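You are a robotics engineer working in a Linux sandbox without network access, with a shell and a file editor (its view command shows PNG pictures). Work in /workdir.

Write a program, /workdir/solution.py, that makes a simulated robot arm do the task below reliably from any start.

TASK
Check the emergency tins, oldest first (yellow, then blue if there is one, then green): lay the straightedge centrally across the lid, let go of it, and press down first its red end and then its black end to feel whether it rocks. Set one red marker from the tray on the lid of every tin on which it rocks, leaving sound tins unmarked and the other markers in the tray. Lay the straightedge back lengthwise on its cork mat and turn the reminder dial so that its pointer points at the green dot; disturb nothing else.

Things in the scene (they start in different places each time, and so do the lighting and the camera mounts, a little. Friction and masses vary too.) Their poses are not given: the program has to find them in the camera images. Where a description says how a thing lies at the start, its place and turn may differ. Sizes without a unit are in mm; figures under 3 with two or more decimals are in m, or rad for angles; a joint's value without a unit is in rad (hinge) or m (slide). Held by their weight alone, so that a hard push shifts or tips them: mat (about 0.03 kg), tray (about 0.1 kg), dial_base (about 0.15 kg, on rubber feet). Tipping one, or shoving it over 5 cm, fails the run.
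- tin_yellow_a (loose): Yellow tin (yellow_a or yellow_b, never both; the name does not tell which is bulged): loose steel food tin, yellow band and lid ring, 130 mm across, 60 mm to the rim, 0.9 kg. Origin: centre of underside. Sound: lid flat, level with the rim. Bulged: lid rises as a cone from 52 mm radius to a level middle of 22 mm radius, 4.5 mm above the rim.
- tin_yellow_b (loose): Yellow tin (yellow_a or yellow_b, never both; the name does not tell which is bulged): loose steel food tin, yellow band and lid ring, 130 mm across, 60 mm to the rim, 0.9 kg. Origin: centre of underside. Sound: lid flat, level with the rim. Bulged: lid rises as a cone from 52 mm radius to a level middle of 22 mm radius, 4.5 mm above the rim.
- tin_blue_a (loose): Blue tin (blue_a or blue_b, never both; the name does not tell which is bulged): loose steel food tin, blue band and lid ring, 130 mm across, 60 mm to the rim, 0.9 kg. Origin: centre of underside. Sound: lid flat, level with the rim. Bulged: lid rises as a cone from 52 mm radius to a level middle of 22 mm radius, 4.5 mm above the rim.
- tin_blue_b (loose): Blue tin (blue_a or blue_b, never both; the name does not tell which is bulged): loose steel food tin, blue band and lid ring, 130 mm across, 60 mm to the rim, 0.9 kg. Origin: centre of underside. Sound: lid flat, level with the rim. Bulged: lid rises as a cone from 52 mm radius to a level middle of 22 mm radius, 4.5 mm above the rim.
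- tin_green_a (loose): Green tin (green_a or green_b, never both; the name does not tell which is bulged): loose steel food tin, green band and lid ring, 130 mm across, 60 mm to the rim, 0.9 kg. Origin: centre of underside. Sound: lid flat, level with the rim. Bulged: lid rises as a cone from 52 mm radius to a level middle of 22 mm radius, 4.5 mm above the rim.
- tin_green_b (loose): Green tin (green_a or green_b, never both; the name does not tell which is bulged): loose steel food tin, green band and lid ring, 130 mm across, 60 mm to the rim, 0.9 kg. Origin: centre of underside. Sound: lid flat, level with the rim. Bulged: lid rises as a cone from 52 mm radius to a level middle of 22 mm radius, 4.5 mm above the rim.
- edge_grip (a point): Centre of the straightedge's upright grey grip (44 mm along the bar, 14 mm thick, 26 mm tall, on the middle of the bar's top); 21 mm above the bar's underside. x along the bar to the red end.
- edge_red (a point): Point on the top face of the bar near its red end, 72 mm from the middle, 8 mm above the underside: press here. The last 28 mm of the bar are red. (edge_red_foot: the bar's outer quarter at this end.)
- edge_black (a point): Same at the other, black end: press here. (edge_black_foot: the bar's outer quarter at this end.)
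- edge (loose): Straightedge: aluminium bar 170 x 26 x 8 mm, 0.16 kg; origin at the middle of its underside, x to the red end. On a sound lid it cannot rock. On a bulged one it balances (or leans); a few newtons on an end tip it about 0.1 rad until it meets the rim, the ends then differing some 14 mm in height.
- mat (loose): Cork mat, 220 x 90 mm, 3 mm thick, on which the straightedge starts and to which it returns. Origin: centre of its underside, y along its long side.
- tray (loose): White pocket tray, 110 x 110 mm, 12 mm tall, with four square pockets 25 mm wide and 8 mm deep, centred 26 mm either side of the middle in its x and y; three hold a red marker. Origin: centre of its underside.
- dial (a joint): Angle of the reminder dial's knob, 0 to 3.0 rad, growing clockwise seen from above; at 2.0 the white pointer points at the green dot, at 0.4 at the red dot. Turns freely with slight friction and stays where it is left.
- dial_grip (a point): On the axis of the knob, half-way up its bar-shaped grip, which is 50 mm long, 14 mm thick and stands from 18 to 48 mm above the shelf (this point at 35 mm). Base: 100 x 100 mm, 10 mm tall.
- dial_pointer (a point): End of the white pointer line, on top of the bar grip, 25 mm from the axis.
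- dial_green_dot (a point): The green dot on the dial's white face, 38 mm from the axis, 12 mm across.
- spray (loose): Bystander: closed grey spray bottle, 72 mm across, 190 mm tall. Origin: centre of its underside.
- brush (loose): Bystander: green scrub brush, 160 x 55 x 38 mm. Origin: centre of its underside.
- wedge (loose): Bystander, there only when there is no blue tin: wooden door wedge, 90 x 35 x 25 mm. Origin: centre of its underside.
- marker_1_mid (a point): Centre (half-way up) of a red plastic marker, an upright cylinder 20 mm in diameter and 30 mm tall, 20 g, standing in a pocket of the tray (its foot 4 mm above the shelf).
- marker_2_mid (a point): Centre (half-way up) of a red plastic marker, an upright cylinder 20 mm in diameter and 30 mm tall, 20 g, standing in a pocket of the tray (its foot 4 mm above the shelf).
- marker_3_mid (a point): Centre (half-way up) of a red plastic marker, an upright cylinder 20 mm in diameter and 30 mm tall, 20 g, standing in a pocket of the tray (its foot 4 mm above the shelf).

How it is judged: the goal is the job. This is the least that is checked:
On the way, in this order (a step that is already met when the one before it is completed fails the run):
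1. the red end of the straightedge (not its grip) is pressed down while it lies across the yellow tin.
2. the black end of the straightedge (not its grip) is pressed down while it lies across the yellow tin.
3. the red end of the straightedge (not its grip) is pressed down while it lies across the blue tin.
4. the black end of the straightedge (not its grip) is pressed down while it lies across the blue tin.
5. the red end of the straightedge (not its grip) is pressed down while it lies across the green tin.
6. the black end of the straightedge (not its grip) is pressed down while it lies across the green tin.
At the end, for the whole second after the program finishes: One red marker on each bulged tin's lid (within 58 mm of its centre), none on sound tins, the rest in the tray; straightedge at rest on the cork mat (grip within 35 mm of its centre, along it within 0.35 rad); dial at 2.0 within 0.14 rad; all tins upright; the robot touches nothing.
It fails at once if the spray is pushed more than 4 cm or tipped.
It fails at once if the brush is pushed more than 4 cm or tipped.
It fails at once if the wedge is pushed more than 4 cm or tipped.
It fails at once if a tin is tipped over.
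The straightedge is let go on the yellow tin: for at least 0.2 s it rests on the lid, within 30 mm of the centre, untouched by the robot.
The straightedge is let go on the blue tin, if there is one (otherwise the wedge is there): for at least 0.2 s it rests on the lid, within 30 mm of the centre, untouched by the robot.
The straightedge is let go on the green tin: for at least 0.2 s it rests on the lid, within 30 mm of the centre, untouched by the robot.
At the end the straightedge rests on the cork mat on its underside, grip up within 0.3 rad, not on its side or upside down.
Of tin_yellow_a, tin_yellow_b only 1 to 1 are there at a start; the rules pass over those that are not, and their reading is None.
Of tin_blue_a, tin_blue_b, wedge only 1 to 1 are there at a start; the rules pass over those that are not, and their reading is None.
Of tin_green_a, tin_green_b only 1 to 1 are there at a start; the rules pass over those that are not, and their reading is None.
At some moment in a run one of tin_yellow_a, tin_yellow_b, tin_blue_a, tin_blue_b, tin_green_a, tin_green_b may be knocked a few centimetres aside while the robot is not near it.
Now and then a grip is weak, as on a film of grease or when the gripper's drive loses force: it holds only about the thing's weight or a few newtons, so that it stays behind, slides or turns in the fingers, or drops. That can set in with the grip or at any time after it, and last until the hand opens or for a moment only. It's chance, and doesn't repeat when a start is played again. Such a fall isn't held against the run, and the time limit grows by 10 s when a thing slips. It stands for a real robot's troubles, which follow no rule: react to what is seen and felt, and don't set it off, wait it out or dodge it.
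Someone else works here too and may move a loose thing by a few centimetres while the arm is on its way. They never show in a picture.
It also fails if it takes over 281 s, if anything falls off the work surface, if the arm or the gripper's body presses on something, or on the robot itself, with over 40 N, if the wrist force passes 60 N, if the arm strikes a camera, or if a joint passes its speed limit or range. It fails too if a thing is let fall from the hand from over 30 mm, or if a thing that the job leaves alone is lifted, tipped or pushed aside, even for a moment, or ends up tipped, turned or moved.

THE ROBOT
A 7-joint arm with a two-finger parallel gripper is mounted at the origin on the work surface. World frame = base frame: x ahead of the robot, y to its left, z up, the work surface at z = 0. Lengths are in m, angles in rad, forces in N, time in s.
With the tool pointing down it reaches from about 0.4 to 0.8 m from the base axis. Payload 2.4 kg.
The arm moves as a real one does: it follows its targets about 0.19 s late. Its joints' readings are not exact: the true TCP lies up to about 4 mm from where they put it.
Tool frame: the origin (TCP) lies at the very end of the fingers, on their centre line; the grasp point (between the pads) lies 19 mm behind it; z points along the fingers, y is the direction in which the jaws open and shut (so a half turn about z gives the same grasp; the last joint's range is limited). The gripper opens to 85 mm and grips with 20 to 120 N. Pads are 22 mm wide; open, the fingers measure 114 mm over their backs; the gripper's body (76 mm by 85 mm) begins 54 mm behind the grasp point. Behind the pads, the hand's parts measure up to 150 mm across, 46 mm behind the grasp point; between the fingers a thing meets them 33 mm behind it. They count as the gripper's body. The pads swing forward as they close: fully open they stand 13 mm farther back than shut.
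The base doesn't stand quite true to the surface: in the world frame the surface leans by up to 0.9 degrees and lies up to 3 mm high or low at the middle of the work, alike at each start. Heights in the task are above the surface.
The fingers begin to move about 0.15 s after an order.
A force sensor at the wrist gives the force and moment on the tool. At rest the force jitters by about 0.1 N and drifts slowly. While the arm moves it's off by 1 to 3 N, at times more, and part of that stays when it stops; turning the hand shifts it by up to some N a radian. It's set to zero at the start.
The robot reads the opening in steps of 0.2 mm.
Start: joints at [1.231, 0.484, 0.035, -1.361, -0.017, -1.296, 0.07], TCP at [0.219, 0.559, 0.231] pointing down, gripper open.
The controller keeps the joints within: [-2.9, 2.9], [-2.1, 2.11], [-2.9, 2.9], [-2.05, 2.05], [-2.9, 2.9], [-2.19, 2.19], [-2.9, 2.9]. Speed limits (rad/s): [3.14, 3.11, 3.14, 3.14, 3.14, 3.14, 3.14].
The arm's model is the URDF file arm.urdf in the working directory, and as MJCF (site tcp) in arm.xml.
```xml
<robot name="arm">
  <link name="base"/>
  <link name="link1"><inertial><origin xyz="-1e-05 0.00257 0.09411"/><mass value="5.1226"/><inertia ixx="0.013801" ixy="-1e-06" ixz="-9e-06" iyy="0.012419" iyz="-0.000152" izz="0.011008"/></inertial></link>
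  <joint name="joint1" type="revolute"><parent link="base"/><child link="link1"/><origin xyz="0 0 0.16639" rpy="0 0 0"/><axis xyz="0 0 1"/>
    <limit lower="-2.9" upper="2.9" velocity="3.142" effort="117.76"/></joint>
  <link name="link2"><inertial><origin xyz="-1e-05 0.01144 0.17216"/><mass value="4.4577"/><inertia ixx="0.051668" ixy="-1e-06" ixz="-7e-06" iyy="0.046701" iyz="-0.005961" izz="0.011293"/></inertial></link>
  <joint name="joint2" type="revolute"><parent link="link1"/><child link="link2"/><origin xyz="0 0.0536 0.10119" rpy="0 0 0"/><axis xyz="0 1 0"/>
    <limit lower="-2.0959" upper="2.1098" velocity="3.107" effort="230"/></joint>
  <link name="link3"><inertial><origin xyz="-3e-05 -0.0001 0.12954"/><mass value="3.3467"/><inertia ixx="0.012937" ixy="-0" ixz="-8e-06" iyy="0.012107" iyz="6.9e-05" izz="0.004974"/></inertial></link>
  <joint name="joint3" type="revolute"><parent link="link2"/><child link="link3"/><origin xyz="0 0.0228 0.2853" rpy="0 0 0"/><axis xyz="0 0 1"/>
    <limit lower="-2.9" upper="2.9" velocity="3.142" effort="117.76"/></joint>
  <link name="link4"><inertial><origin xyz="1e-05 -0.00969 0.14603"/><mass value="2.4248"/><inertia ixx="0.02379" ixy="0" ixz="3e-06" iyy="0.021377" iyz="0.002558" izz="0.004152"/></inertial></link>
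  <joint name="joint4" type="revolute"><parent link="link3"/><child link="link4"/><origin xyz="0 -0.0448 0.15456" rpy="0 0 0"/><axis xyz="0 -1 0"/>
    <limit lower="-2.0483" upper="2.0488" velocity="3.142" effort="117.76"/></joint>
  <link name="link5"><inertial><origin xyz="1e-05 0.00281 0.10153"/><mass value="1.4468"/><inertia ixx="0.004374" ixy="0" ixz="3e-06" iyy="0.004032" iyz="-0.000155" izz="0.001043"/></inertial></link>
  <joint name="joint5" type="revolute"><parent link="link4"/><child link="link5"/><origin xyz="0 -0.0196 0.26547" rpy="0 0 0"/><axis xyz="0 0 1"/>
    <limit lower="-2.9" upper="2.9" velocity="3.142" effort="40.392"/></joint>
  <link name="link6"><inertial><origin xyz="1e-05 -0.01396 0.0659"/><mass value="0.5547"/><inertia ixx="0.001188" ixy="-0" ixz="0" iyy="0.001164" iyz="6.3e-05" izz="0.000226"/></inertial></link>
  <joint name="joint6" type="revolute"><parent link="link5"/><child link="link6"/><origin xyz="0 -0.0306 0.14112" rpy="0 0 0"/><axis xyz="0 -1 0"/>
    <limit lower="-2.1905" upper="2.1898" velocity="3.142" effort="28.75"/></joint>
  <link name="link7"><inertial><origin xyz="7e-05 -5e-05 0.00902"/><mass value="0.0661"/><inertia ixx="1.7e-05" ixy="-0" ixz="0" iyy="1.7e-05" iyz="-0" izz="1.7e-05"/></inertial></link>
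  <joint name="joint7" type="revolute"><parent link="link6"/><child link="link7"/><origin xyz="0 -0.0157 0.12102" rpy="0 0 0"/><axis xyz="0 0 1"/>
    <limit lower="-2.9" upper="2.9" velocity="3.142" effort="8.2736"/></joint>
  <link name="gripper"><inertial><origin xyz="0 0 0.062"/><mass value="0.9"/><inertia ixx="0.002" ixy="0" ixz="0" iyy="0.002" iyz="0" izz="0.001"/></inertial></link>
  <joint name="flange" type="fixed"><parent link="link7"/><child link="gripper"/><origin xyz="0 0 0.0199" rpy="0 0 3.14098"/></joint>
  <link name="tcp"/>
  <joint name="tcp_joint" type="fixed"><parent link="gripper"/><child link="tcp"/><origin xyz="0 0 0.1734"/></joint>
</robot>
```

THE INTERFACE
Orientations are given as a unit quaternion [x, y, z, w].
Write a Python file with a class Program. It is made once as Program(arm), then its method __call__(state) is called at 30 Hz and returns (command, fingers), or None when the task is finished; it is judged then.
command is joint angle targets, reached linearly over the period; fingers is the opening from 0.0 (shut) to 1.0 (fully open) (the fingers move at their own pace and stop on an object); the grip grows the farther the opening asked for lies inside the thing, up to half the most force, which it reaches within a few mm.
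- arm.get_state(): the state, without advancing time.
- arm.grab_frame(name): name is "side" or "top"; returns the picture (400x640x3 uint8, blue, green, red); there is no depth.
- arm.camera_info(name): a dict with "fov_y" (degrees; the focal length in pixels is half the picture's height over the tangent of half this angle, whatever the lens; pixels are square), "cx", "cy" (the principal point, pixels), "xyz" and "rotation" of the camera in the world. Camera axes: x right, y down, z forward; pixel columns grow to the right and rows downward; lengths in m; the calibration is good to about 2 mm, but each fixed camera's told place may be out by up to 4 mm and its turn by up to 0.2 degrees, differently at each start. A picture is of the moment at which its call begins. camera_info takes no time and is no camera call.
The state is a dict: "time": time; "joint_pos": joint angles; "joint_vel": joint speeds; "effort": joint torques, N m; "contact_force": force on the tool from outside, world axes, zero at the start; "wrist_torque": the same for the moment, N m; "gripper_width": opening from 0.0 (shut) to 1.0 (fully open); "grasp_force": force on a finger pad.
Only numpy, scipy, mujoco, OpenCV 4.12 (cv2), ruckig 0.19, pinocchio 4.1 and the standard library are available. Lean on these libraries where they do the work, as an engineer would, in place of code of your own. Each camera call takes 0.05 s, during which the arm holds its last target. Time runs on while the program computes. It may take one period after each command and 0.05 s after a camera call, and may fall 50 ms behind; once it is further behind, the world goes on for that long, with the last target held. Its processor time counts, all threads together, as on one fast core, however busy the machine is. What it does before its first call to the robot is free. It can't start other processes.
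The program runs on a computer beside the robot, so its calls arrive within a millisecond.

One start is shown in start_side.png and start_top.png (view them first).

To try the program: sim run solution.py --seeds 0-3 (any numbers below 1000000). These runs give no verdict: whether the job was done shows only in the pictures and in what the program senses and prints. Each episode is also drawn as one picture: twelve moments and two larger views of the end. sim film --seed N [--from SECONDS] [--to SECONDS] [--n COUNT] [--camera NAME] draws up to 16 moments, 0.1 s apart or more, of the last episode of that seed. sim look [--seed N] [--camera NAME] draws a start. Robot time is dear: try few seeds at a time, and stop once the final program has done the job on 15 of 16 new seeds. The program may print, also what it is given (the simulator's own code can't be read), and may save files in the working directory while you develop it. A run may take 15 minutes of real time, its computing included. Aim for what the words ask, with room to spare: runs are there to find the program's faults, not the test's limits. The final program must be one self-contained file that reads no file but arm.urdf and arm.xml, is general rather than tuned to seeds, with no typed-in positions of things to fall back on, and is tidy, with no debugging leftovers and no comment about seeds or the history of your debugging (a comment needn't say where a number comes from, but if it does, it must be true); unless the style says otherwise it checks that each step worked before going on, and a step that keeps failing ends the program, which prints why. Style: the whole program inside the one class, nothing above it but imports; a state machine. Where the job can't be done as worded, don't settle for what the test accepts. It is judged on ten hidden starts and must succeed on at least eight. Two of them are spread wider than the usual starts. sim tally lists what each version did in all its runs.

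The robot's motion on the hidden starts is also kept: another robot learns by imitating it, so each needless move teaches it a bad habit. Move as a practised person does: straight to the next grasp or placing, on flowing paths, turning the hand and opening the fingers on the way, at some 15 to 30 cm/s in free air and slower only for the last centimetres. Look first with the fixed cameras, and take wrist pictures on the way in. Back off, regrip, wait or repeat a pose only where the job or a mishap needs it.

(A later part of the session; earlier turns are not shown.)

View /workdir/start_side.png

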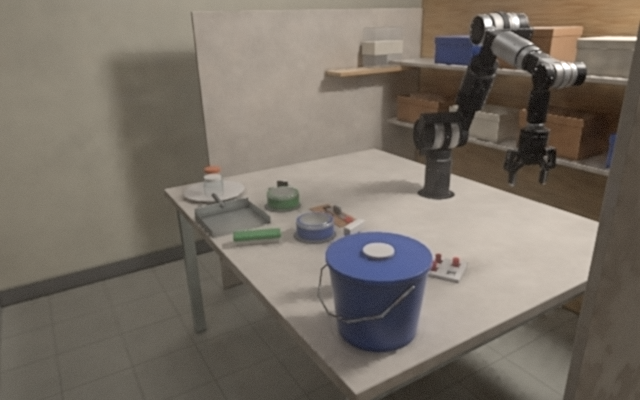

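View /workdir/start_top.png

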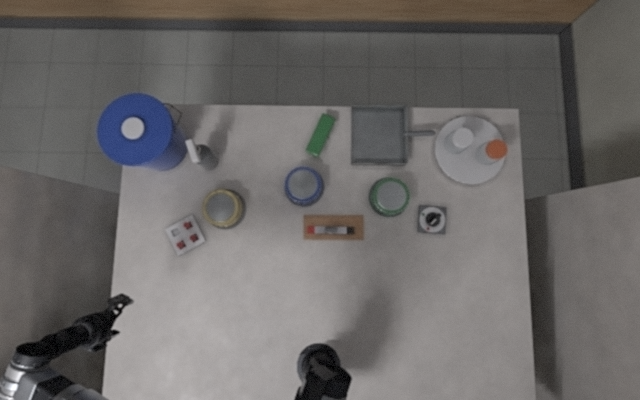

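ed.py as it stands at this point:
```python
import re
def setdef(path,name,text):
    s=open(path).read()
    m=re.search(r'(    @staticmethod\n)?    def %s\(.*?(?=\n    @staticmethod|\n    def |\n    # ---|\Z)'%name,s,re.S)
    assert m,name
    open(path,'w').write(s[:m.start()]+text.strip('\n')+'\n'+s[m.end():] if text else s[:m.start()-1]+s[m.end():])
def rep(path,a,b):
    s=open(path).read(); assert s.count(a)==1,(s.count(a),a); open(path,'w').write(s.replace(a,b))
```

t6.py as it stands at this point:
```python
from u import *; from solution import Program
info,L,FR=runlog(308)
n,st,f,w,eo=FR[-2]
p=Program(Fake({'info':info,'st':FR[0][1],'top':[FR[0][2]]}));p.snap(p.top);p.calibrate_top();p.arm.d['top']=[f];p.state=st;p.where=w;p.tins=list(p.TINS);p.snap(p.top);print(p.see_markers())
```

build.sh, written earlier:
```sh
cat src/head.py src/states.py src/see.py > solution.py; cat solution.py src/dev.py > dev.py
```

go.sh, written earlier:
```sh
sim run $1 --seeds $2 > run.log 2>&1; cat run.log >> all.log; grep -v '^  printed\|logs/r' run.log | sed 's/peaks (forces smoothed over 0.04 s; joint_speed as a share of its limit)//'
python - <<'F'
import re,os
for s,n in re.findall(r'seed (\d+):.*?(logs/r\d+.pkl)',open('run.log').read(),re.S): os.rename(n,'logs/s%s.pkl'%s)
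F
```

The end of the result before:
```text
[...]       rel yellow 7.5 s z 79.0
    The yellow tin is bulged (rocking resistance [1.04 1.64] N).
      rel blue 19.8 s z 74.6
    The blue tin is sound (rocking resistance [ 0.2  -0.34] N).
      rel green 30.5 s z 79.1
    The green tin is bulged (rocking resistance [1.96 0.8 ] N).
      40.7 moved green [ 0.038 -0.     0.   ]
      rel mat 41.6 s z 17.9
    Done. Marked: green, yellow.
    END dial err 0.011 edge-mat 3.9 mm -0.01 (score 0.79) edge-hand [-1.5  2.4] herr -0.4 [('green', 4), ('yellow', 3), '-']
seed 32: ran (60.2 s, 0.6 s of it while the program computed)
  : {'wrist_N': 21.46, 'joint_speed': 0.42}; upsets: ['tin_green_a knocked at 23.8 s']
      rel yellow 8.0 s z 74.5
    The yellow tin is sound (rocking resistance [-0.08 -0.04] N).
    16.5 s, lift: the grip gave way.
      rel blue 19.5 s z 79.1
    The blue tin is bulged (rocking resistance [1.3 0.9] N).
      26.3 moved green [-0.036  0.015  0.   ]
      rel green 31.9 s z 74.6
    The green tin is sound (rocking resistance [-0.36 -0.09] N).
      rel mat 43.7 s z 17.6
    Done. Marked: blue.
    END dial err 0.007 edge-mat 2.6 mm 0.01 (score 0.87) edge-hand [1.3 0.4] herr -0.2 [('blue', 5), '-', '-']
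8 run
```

```bash
cd /workdir && grep -n "def see_markers" -A48 src/see.py; grep -n "see_markers" src/*.py; cat go.sh build.sh; cat t8.py | head -40
```

```text
514:    def see_markers(self):
515-        """The markers in full view of the top camera, each with its pose and the tin that it is on, if any."""
516-        cam = self.top
517-        red = cv2.GaussianBlur(self.evidence(cam.image, "red"), (0, 0), 1)
518-        peaks = (red == cv2.dilate(red, np.ones((7, 7)))) & (red > 0.09) & (cam.visible > 0)
519-        markers = []
520-        for pixel in np.argwhere(peaks)[:, ::-1]:
521-            tin = self.lid_at(pixel)
522-            base = self.LID + 0.003 if tin else 0.007
523-            near = self.unproject(cam, pixel, base + self.MARKER_LENGTH / 2)
524-            if self.apart(near, self.where["dial"]) < 0.045 or not 0.25 < np.hypot(*near[:2]) < 0.85:
525-                continue
526-            if self.edge_on != "hand" and self.apart(pixel, self.red_end_pixel(self.where["edge"], self.edge_lie)) < 6:
527-                continue
528-            fit = self.match(cam, "marker", near, base)
529-            if fit.seen > 0.9 and fit.score > 0.58 and all(self.apart(fit.pose, m.pose) > 0.014 for m in markers):
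530-                markers.append(SimpleNamespace(pose=fit.pose, tin=tin))
531-        return markers
src/dev.py:23:            print('END dial err %.3f edge-mat %.1f mm %.2f (score %.2f) edge-hand %s herr %.1f'%(s.wrap(s.pointer-s.green_dot),1e3*s.apart(e.pose,m.pose),s.wrap(e.pose[2]-m.pose[2],np.pi),e.score,np.round(1e3*(e.pose-s.rel)[:2],1),1e3*s.height_error),[(m.tin,round(1e3*s.apart(m.pose,s.where[m.tin]))) if m.tin else '-' for m in s.see_markers()])
src/see.py:349:        loose = [marker.pose for marker in self.see_markers() if not marker.tin]
src/see.py:467:        seen = self.see_markers()
src/see.py:514:    def see_markers(self):
src/see_side_backup.py:276:    def see_markers(self):
src/states.py:66:        self.stock = [marker.pose for marker in self.see_markers()]
sim run $1 --seeds $2 > run.log 2>&1; cat run.log >> all.log; grep -v '^  printed\|logs/r' run.log | sed 's/peaks (forces smoothed over 0.04 s; joint_speed as a share of its limit)//'
python - <<'F'
import re,os
for s,n in re.findall(r'seed (\d+):.*?(logs/r\d+.pkl)',open('run.log').read(),re.S): os.rename(n,'logs/s%s.pkl'%s)
F
cat src/head.py src/states.py src/see.py > solution.py; cat solution.py src/dev.py > dev.py
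(cat dev.py; echo "MODE='edge'"; cat src/drop.py) > drop_e.py; (cat dev.py; echo "MODE='marker'"; cat src/drop.py) > drop_m.py
from u import *; from solution import Program
o=[]
for s in range(32):
    d=load(s);p=Program(Fake(d));p(d['st']);p(d['st']);assert p.activity.__name__=='take_edge'
    red=cv2.GaussianBlur(p.evidence(p.top.image,'red'),(0,0),1);a=[];b=[(0,0)]
    for px in np.argwhere((red==cv2.dilate(red,np.ones((7,7))))&(red>.04))[:,::-1]:
        n=p.unproject(p.top,px,.022)
        if not .25<np.hypot(*n[:2])<.85 or p.apart(n,p.where['edge'])<.09 or p.apart(n,p.where['dial'])<.045: continue
        (a if min(p.apart(n,m) for m in p.stock)<.01 else b).append((red[px[1],px[0]],p.match(p.top,'marker',n,.007).score))
    o.append([*np.min(a,0),*max(b),len(p.tins)])
print(np.array(o).T.round(2))
```

```bash
cd /workdir && python - <<'E'
from ed import *
rep('src/see.py','''            if fit.seen > 0.9 and fit.score > 0.58 and all(''','''            enough = 0.58 if red[pixel[1], pixel[0]] > 0.125 else 0.75  # a faint red could also be wood
            if fit.seen > 0.9 and fit.score > enough and all(''')
E
sh build.sh; python t8.py; python t6.py; awk 'length>120' solution.py
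```

```bash
cd /workdir && sed -n 1,450p solution.py
```

```bash
cd /workdir && sed -n 451,860p solution.py
```

```bash
cd /workdir && sed -n 861,1130p solution.py
```

```bash
cd /workdir && sed -n '1131,$p' solution.py
```

```text
[[0.27 0.25 0.19 0.25 0.21 0.2  0.23 0.28 0.24 0.16 0.21 0.21 0.2  0.23 0.27 0.19 0.2  0.2  0.16 0.17 0.14 0.23 0.24 0.24 0.19 0.19 0.17 0.26 0.27 0.29 0.18 0.27]
 [0.96 0.96 0.95 0.96 0.96 0.95 0.94 0.96 0.95 0.95 0.96 0.95 0.95 0.96 0.96 0.95 0.95 0.96 0.95 0.95 0.93 0.95 0.96 0.95 0.96 0.93 0.94 0.96 0.96 0.96 0.94 0.96]
 [0.   0.   0.   0.   0.   0.   0.   0.   0.   0.   0.05 0.   0.05 0.   0.   0.   0.05 0.   0.   0.   0.06 0.07 0.08 0.   0.   0.   0.   0.   0.06 0.   0.   0.  ]
 [0.   0.   0.   0.   0.   0.   0.   0.   0.   0.   0.47 0.   0.27 0.   0.   0.   0.46 0.   0.   0.   0.52 0.54 0.58 0.   0.   0.   0.   0.   0.47 0.   0.   0.  ]
 [3.   3.   3.   3.   2.   3.   2.   3.   3.   3.   2.   3.   3.   2.   2.   2.   2.   3.   3.   3.   2.   2.   2.   3.   2.   2.   3.   3.   2.   3.   3.   3.  ]]
[namespace(pose=array([0.674, 0.036, 0.   ]), tin='blue'), namespace(pose=array([ 0.621, -0.135,  0.   ]), tin='yellow'), namespace(pose=array([ 0.613, -0.101,  0.   ]), tin='yellow')]
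```

```text
import itertools
from collections import Counter, deque
from types import SimpleNamespace

import cv2
import mujoco
import numpy as np
import ruckig
from scipy.ndimage import gaussian_filter1d, minimum_filter1d
from scipy.optimize import least_squares
from scipy.spatial.distance import cdist
from scipy.spatial.transform import Rotation


class Program:
    """Test the tins with the straightedge, mark the bulged ones, and set the reminder dial.

    A state machine. Each state is a generator that yields once per control period and returns the
    next state. A state that finds something amiss raises Mishap, which leads to `recover`.

        survey -> (take_edge -> lay_edge -> press_ends) per tin -> take_edge -> return_edge
               -> (take_marker -> set_marker) per bulged tin -> turn_dial -> inspect

    A thing's pose is (x, y, yaw). The hand's pose is (x, y, height above the surface, yaw, pitch):
    the jaws close at right angles to the yaw, and the pitch is a turn about their line of closing.
    """

    class Mishap(Exception):
        """A step did not work."""

    class WeakGrip(Mishap):
        """The grip gave way while the thing was still all but resting."""

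    TINS = ("yellow", "blue", "green")
    MAX_TRIES = 5

    # Sizes and heights, m
    SURFACE = np.array([0.0059, -0.0102, -0.005])   # height at the origin, slopes in x and y; probed
    LID, BULGE, BAR, MAT, TRAY, POCKET_FLOOR = 0.06, 0.0045, 0.008, 0.003, 0.012, 0.004
    GRIP_WIDTH, GRIP_LENGTH, MARKER_WIDTH, MARKER_LENGTH = 0.014, 0.044, 0.02, 0.03
    BAR_WIDTH, PRESS_ARM = 0.026, 0.072
    EDGE_HOLD, MARKER_HOLD, DIAL_HOLD = 0.014, 0.013, 0.027   # fingertips above the thing's underside
    LOW_HOLD = 0.004                                          # the same for a thing that has fallen over
    CRUISE = 0.112
    FOOT_RADIUS = 0.0775

    # Motion
    PERIOD, CAMERA_TIME, LOOK_EVERY = 1 / 30, 0.05, 0.35
    SPEED, NEAR_SPEED, TOUCH_SPEED = 0.27, 0.048, 0.013
    ACCELERATION, JERK = 0.8, 4.0
    METRES_PER_RADIAN = 0.16
    MAX_OPENING = 0.085
    MAX_TWIST = 2.7                                 # hand's yaw relative to its bearing from the base
    RIGHTING_PITCH = 1.2
    TURNS = np.linspace(-1.6, 1.6, 33)
    SHOULDER, HAND_LENGTH, MIN_SPAN = 0.2676, 0.3143, 0.447

    # Outlines from above, as discs (along the yaw, across it, radius)
    HAND = np.array([[0, 0, 0.043], [0, 0.045, 0.024], [0, -0.045, 0.024]])
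    FINGERS = np.array([[0, 0.03, 0.02], [0, -0.03, 0.02]])
    FINGERTIPS = np.array([[0, 0.026, 0.013], [0, -0.026, 0.013]])
    BAR_ENDS = np.array([[0.075, 0, 0.017], [-0.075, 0, 0.017]])

    # Seeing
    PICTURE = (400, 640)
    GREYS = ("light", "streak", "new")
    GOOD_FIT = 0.62
    TRACKING = {"mat": (0.55, 0.5), "edge": (0.9, 0.66), "dial": (0.9, 0.66),
                **dict.fromkeys(TINS, (0.25, 0.42))}      # least share in view, least score
    ARM_CAPSULES = (
        ("link1", (0, 0, -0.16), (0, 0, 0.1), 0.08),
        ("link2", (0, 0, 0), (0, 0.02, 0.29), 0.085),
        ("link3", (0, 0.01, 0), (0, 0, 0.155), 0.08),
        ("link4", (0, -0.015, 0), (0, -0.02, 0.265), 0.05),
        ("link5", (0, 0, 0), (0, 0, 0.14), 0.046),
        ("link6", (0, 0.062, 0), (0, 0, 0), 0.045),
        ("link6", (0, -0.012, 0), (0, -0.016, 0.12), 0.034),
        ("gripper", (0, 0, 0), (0, 0, 0.07), 0.046),
        ("gripper", (0, -0.045, 0.1), (0, 0.045, 0.1), 0.028),
        ("gripper", (0, -0.025, 0.15), (0, 0.025, 0.15), 0.022))
    EDGE_CAPSULE = ("gripper", (-0.075, 0, 0.183), (0.075, 0, 0.183), 0.022)

    def __init__(self, arm):
        cv2.setNumThreads(1)
        self.arm = arm
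        self.model = mujoco.MjModel.from_xml_path("arm.xml")
        self.data = mujoco.MjData(self.model)
        self.shapes = self.make_shapes()
        self.top = self.make_camera("top")
        self.side = self.make_camera("side")

        self.state = arm.get_state()
        self.joints = np.array(self.state["joint_pos"])
        self.height_error = 0.0
        position, axes = self.kinematics(self.joints)
        self.goal = np.array([*position[:2], position[2] - self.surface(position),
                              np.arctan2(axes[1, 0], axes[0, 0]), 0.0])
        self.pose = self.goal.copy()        # as ordered now; `goal` is where the strokes will end
        self.tcp = self.goal[:3].copy()     # as measured
        self.strokes = []
        self.lead = 0.0
        self.opening = self.MAX_OPENING
        self.forces = deque(maxlen=12)
        self.held_width = None
        self.last_grip = None

        self.where = {}
        self.doubtful = set()               # things that were not where last seen and were not found
        self.last_seen = Counter()
        self.tins = []
        self.bulged = {}                    # the verdict on each tin tested so far
        self.marked = set()
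        self.stock = []                     # markers in the tray
        self.pockets = []
        self.strays = []                    # markers that got away
        self.marker_hold = self.MARKER_HOLD
        self.edge_on = "mat"                # or a tin, "table" or "hand"
        self.edge_lie = self.lie(self.MAT)
        self.red_side = 0.0                 # the held straightedge's yaw less the hand's
        self.pinch = None                   # where it is held, if not by its grip
        self.side_sees = set()              # the tins that the side camera makes out
        self.pointer = self.green_dot = None
        self.dial_left_at = None            # the pointer's direction as the jaws left it
        self.background = None

        self.trouble_spot = self.tcp
        self.failures = Counter()
        self.activity = self.survey()

    def __call__(self, state):
        self.state = state
        position, _ = self.kinematics(state["joint_pos"])
        self.tcp = position - [0, 0, self.surface(position) + self.height_error]
        self.forces.append(np.array(state["contact_force"]))
        while self.activity:
            try:
                next(self.activity)
                return self.advance(), self.opening / self.MAX_OPENING
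            except StopIteration as end:
                following = end.value
            except self.WeakGrip as mishap:
                following = self.retry("lift", mishap, self.regrip)
            except self.Mishap as mishap:
                step = self.activity.__name__
                following = self.retry(step, mishap, self.survey if step == "survey" else self.recover)
            self.activity = following and following()
        return None

    # --------------------------------------------------------------- transitions

    def retry(self, step, reason, then):
        """Count a failure. Returns the state `then`, or None if this step keeps failing."""
        if step != "recover":
            self.trouble_spot = self.tcp
        attempt = (step, len(self.bulged), len(self.marked))
        self.failures[attempt] += 1
        if self.failures[attempt] >= self.MAX_TRIES:
            print(f"Giving up: {step} failed {self.MAX_TRIES} times, lastly because {reason}.")
            return None
        print(f"{self.state['time']:.1f} s, {step}: {reason}.")
        return then

    def next_tin(self):
        return next((tin for tin in self.tins if tin not in self.bulged), None)

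    def unmarked(self):
        return [tin for tin in self.tins if self.bulged.get(tin) and tin not in self.marked]

    def next_job(self):
        """The state that begins what is still to do with an empty hand, or None."""
        if self.edge_on == "table" and self.edge_is_hemmed_in():
            return self.free_edge
        if self.edge_lie.side:
            return self.right_edge
        if self.edge_on == self.next_tin():
            return self.press_ends
        if self.next_tin() or self.edge_on != "mat":
            return self.take_edge
        if self.unmarked():
            return self.take_stray if self.strays else self.take_marker
        if abs(self.dial_turn()) > 0.08:
            return self.turn_dial
        return None

    def carrying_job(self):
        """The state that puts down what the hand holds."""
        if self.edge_on != "hand":
            return self.set_marker
        if self.pinch is not None:
            return self.bring_edge
        if self.edge_lie.side:
            return self.right_edge
        return self.lay_edge if self.next_tin() else self.return_edge

    # -------------------------------------------------------------------- states

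    def survey(self):
        """Find everything while the arm is still out of the way."""
        yield
        self.snap(self.top, frames=2)
        self.calibrate_top()
        self.tins = []
        for tin in self.TINS:
            fit = self.find(tin)
            if tin != "blue" or fit.score > self.GOOD_FIT:
                self.accept(tin, fit)
                self.tins.append(tin)
        self.accept("mat", self.find("mat", np.pi / 2))
        self.accept("edge", self.search(self.top, "edge", self.where["mat"], 0.07, np.pi, self.MAT, tries=3))
        self.accept("dial", self.find("dial", np.pi))
        self.where["spray"] = self.search(self.top, "spray", self.find_bucket(), 0.36, np.pi / 2, tries=6).pose
        self.read_dial()
        self.stock = [marker.pose for marker in self.see_markers()]
        if len(self.stock) != 3:
            raise self.Mishap(f"{len(self.stock)} markers show instead of 3")
        corner, *ends = sorted(self.stock, key=lambda a: sum(self.apart(a, b) for b in self.stock))
        self.pockets = np.array(self.stock + [sum(ends) - corner])
        self.remember_background()
        self.snap(self.side)
        self.calibrate_side()
        return self.take_edge

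    def take_edge(self):
        """Take the straightedge by its grip, with the hand pitched to suit if it lies aslant."""
        lie, fallen = self.edge_lie, self.edge_on == "table"

        def aim():
            edge = self.where["edge"]
            grip = edge[:2] + self.EDGE_HOLD * np.sin(lie.pitch) * self.heading(edge[2])
            return [*grip, self.nearest_yaw(edge, edge[2])]

        over_it = self.apart(self.goal, self.where["edge"]) < self.PRESS_ARM + 0.01
        yield from self.travel(aim, None if over_it or fallen else "edge", self.GRIP_WIDTH + 0.024,
                               lie.pitch * np.cos(self.where["edge"][2] - aim()[2]))
        yield from self.lower(lie.base + self.EDGE_HOLD * np.cos(lie.pitch), wary=fallen)
        yield from self.grip_edge(self.GRIP_WIDTH)
        if abs(lie.pitch) > 0.01:
            yield from self.move(height=self.CRUISE, pitch=0.0, overlap=0.3)
        return self.carrying_job()

    def lay_edge(self):
        """Lay the straightedge across the next tin, turned so that both ends can be pressed, and let go."""
        tin, start = self.next_tin(), self.goal[3]
        hand = np.vstack([self.HAND + [along, 0, 0] for along in np.linspace(-1, 1, 5) * self.PRESS_ARM])

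        def aim():
            place = self.where[tin]
            if self.apart(place, self.where["spray"]) < 0.125:
                place = place + 0.07 * (place - self.where["spray"])
            return self.roomiest([(*place[:2], start + turn) for turn in self.TURNS], start,
                                 (hand, self.spray_discs(), 0.03), (self.BAR_ENDS, self.tin_discs(tin), 0.02))

        yield from self.travel(aim, tin)
        yield from self.set_down(tin, self.LID + self.BULGE + self.EDGE_HOLD, self.LID + self.EDGE_HOLD)
        yield from self.release_edge(tin)
        if self.tcp[2] > self.LID + self.BULGE + self.EDGE_HOLD + 0.008:
            raise self.Mishap("the straightedge had shifted in the fingers")
        return self.press_ends

    def press_ends(self):
        """Press the red end, then the black end; go round again only if the feel is unclear."""
        tin = self.next_tin()
        gives = []
        for _ in range(3):
            for end in (1, -1):
                gives.append((yield from self.press(end)))
            if self.apart(self.where["edge"], self.where[tin]) > 0.018:
                raise self.Mishap("the straightedge is off the middle of the lid")
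            if not 0.5 < np.mean(gives) < 0.95:
                break
        self.bulged[tin] = np.mean(gives) > 0.72
        self.edge_lie = self.lie(self.height_of(tin))
        print(f"The {tin} tin is {'bulged' if self.bulged[tin] else 'sound'} "
              f"(rocking resistance {np.round(gives, 2)} N).")
        return self.take_edge

    def return_edge(self):
        """Lay the straightedge lengthwise on the mat, off its middle only if a tin crowds it."""
        def aim():
            mat = self.where["mat"]
            yaw = self.nearest_yaw(mat, mat[2])
            places = mat[:2] + np.vstack([[0, 0], 0.015 * self.heading(yaw + np.arange(4) * np.pi / 2)])
            return self.roomiest([(*place, yaw) for place in places], yaw,
                                 (np.vstack([self.FINGERS, self.BAR_ENDS]), self.tin_discs(), 0.005))

        height = self.MAT + self.EDGE_HOLD
        yield from self.travel(aim, "mat")
        yield from self.set_down("mat", height, height)
        yield from self.release_edge("mat")
        return self.next_job() or self.inspect

    def take_marker(self):
        """Grip the marker in the tray that is easiest to reach."""
        start = self.goal.copy()

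        def aim():
            markers = sorted(self.stock, key=lambda marker: self.apart(marker, start))
            options = [(*marker[:2], start[3] + turn) for marker in markers for turn in self.TURNS]
            return self.roomiest(options, start[3], (self.HAND, self.spray_discs(), 0.03),
                                 (self.FINGERS, self.tin_discs(), 0.015), (self.FINGERTIPS, self.marker_discs(), 0.014))

        yield from self.travel(aim, "markers", self.MARKER_WIDTH + 0.02)
        yield from self.lower(self.POCKET_FLOOR + self.MARKER_HOLD)
        yield from self.grip(self.MARKER_WIDTH)
        self.marker_hold = self.MARKER_HOLD
        self.stock = [marker for marker in self.stock if self.apart(marker, self.goal) > 0.01]
        return self.set_marker

    def set_marker(self):
        """Stand the marker on the level middle of a bulged lid, keeping the tin nearest the dial for last."""
        tin = max(self.unmarked(), key=lambda name: self.apart(self.where[name], self.where["dial"]))
        start = self.goal[3]
        if len(self.unmarked()) == 1:       # begin the turn towards the dial on the way
            start += np.clip((self.dial_yaw() - start) / 2, -1.0, 1.0)

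        def aim():
            options = [(*self.where[tin][:2], start + turn) for turn in self.TURNS]
            return self.roomiest(options, start, (self.HAND, self.spray_discs(), 0.03))

        height = self.height_of(tin)
        yield from self.travel(aim, tin)
        yield from self.set_down(tin, height + self.marker_hold, height + self.LOW_HOLD)
        yield from self.release()
        self.marked.add(tin)
        return self.next_job() or self.inspect

    def turn_dial(self):
        """Grip the knob's bar and turn until the jaws, and so the pointer, line up with the green dot."""
        yield from self.travel(lambda: [*self.where["dial"][:2], self.dial_yaw()], "dial", self.GRIP_WIDTH + 0.022)
        yield from self.lower(self.DIAL_HOLD)
        yield from self.grip(self.GRIP_WIDTH)
        try:
            yield from self.move(yaw=self.goal[3] + self.dial_turn(), speed=0.22)
            yield from self.pause(0.15)
            if self.width() > self.GRIP_WIDTH + 0.001:
                raise self.Mishap("the knob turned in the fingers")
        except self.Mishap:
            yield from self.release()
            raise
        self.pointer = self.dial_left_at = self.green_dot
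        yield from self.release()
        return self.inspect

    def inspect(self):
        """Withdraw, and see whether everything is as it should be."""
        yield from self.step_aside(self.where["dial"], 0.065)
        self.take_stock()
        if self.next_job():
            return self.retry("inspect", "the job is not yet done", self.next_job())
        if self.strays:
            print("Giving up: a spare marker has been knocked out of the tray.")
        else:
            print(f"Done. Marked: {', '.join(sorted(self.marked)) or 'none'}.")
        return None

    # ----------------------------------------------------- states after a mishap

    def regrip(self):
        """Let the thing rest where it was taken, and take it again."""
        grip = self.last_grip
        yield from self.move(grip.pose[:2], grip.pose[2], speed=self.NEAR_SPEED, overlap=0.1)
        yield from self.release()
        yield from self.grip(grip.width, grip.tolerance)
        return self.carrying_job()

    def recover(self):
        """Get out of the camera's way, see how things lie now, and take up the job from there."""
        yield from self.pause(0.15)
        self.tare()
        yield from self.step_aside(self.trouble_spot, 0.13)
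        self.take_stock()
        return self.carrying_job() if self.held_width else self.next_job() or self.inspect

    def free_edge(self):
        """Pinch the fallen straightedge, which lies against a tin, by its freer end."""
        edge, side = self.where["edge"], self.edge_lie.side
        offsets = np.array([(along, 0.012 * side, 0) for along in (-0.068, 0.068)])
        offset, end = max(zip(offsets, self.placed(offsets, edge)),
                          key=lambda pair: self.gap(self.FINGERS, [*pair[1][:2], edge[2]], self.tin_discs()))
        width = self.BAR + 0.004 if side else self.BAR_WIDTH
        yield from self.travel(lambda: [*end[:2], self.nearest_yaw(end, edge[2])], opening=width + 0.014)
        yield from self.lower(0.002, wary=True)
        yield from self.grip_edge(width, tolerance=0.006)
        self.pinch = offset
        return self.bring_edge

    def bring_edge(self):
        """Put the straightedge, held by one end, down on the mat, where there is room to take it properly."""
        mat = self.where["mat"]
        yaw = self.nearest_yaw(mat, mat[2])
        place = self.placed(self.pinch, [*mat[:2], yaw + self.red_side])
        yield from self.travel(lambda: [*place[:2], yaw])
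        yield from self.lower(0.002, wary=True)
        self.edge_on, self.where["edge"] = "table", mat.copy()
        yield from self.release()
        return self.retry("free_edge", "the straightedge lay against a tin", self.recover)

    def right_edge(self):
        """Take the straightedge, fallen on its side, by the ends of its grip, and tip it onto its underside."""
        edge, lie = self.where["edge"], self.edge_lie
        to_bar = edge[2] + lie.side * np.pi / 2
        grip = edge[:2] - 0.012 * self.heading(to_bar)
        if not self.held_width:
            yield from self.travel(lambda: [*grip, self.nearest_yaw(grip, to_bar)], opening=self.GRIP_LENGTH + 0.022)
            yield from self.lower(lie.base + 0.002, wary=True)
            yield from self.grip_edge(self.GRIP_LENGTH)
        pose = self.righting_pose()
        yield from self.travel(lambda: pose[[0, 1, 3]])
        yield from self.move(pitch=pose[4], overlap=0.3)
        yield from self.lower(pose[2] - 0.008, wary=True)
        self.where["edge"] = np.r_[pose[:2], pose[3] + self.red_side]
        self.edge_on = "table"
        yield from self.release()
        return self.retry("right_edge", "the straightedge lay on its side", self.recover)

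    def take_stray(self):
        """Grip a marker that got away. A low grip square to its outline suits it whether it stands or lies."""
        pose, tin = self.strays[0].pose, self.strays[0].tin
        on_tray = not tin and min(self.apart(pose, pocket) for pocket in self.pockets) < 0.035
        low_things = self.marker_discs() if tin or on_tray else self.low_discs()
        across, endwise = (self.nearest_yaw(pose, pose[2] + turn) for turn in (0, np.pi / 2))
        yaws = [across, endwise]
        if min(self.apart(pose, pocket) for pocket in self.pockets) < 0.006:
            yaws = self.goal[3] + self.TURNS
        target = self.roomiest([(*pose[:2], yaw) for yaw in yaws], across, (self.HAND, self.spray_discs(), 0.02),
                               (self.FINGERS, self.tin_discs(tin), 0.005), (self.FINGERTIPS, low_things, 0.008))
        widest = self.MARKER_LENGTH if target[2] == endwise else self.MARKER_WIDTH
        floor = self.TRAY if on_tray else self.height_of(tin)
        yield from self.travel(lambda: target, opening=widest + 0.02)
        yield from self.lower(floor + self.LOW_HOLD, wary=True)
        yield from self.grip((self.MARKER_WIDTH + self.MARKER_LENGTH) / 2, tolerance=0.01)
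        self.marker_hold = self.goal[2] - (self.POCKET_FLOOR if on_tray else floor)
        self.strays.pop(0)
        return self.set_marker

    # ------------------------------------------------------------------ handling

    def height_of(self, support):
        if support in self.TINS:
            return self.LID + self.BULGE * self.bulged.get(support, 0.5)
        return self.MAT if support == "mat" else 0.0

    def width(self):
        return self.state["gripper_width"] * self.MAX_OPENING

    def grip(self, width, tolerance=0.004):
        """Close on a thing of the given width. The pads give, so the opening then reads some 2 mm less."""
        before, self.opening = self.opening, max(0.0, width - tolerance - 0.008)
        yield from self.pause(0.25)
        widths = deque(maxlen=3)
```

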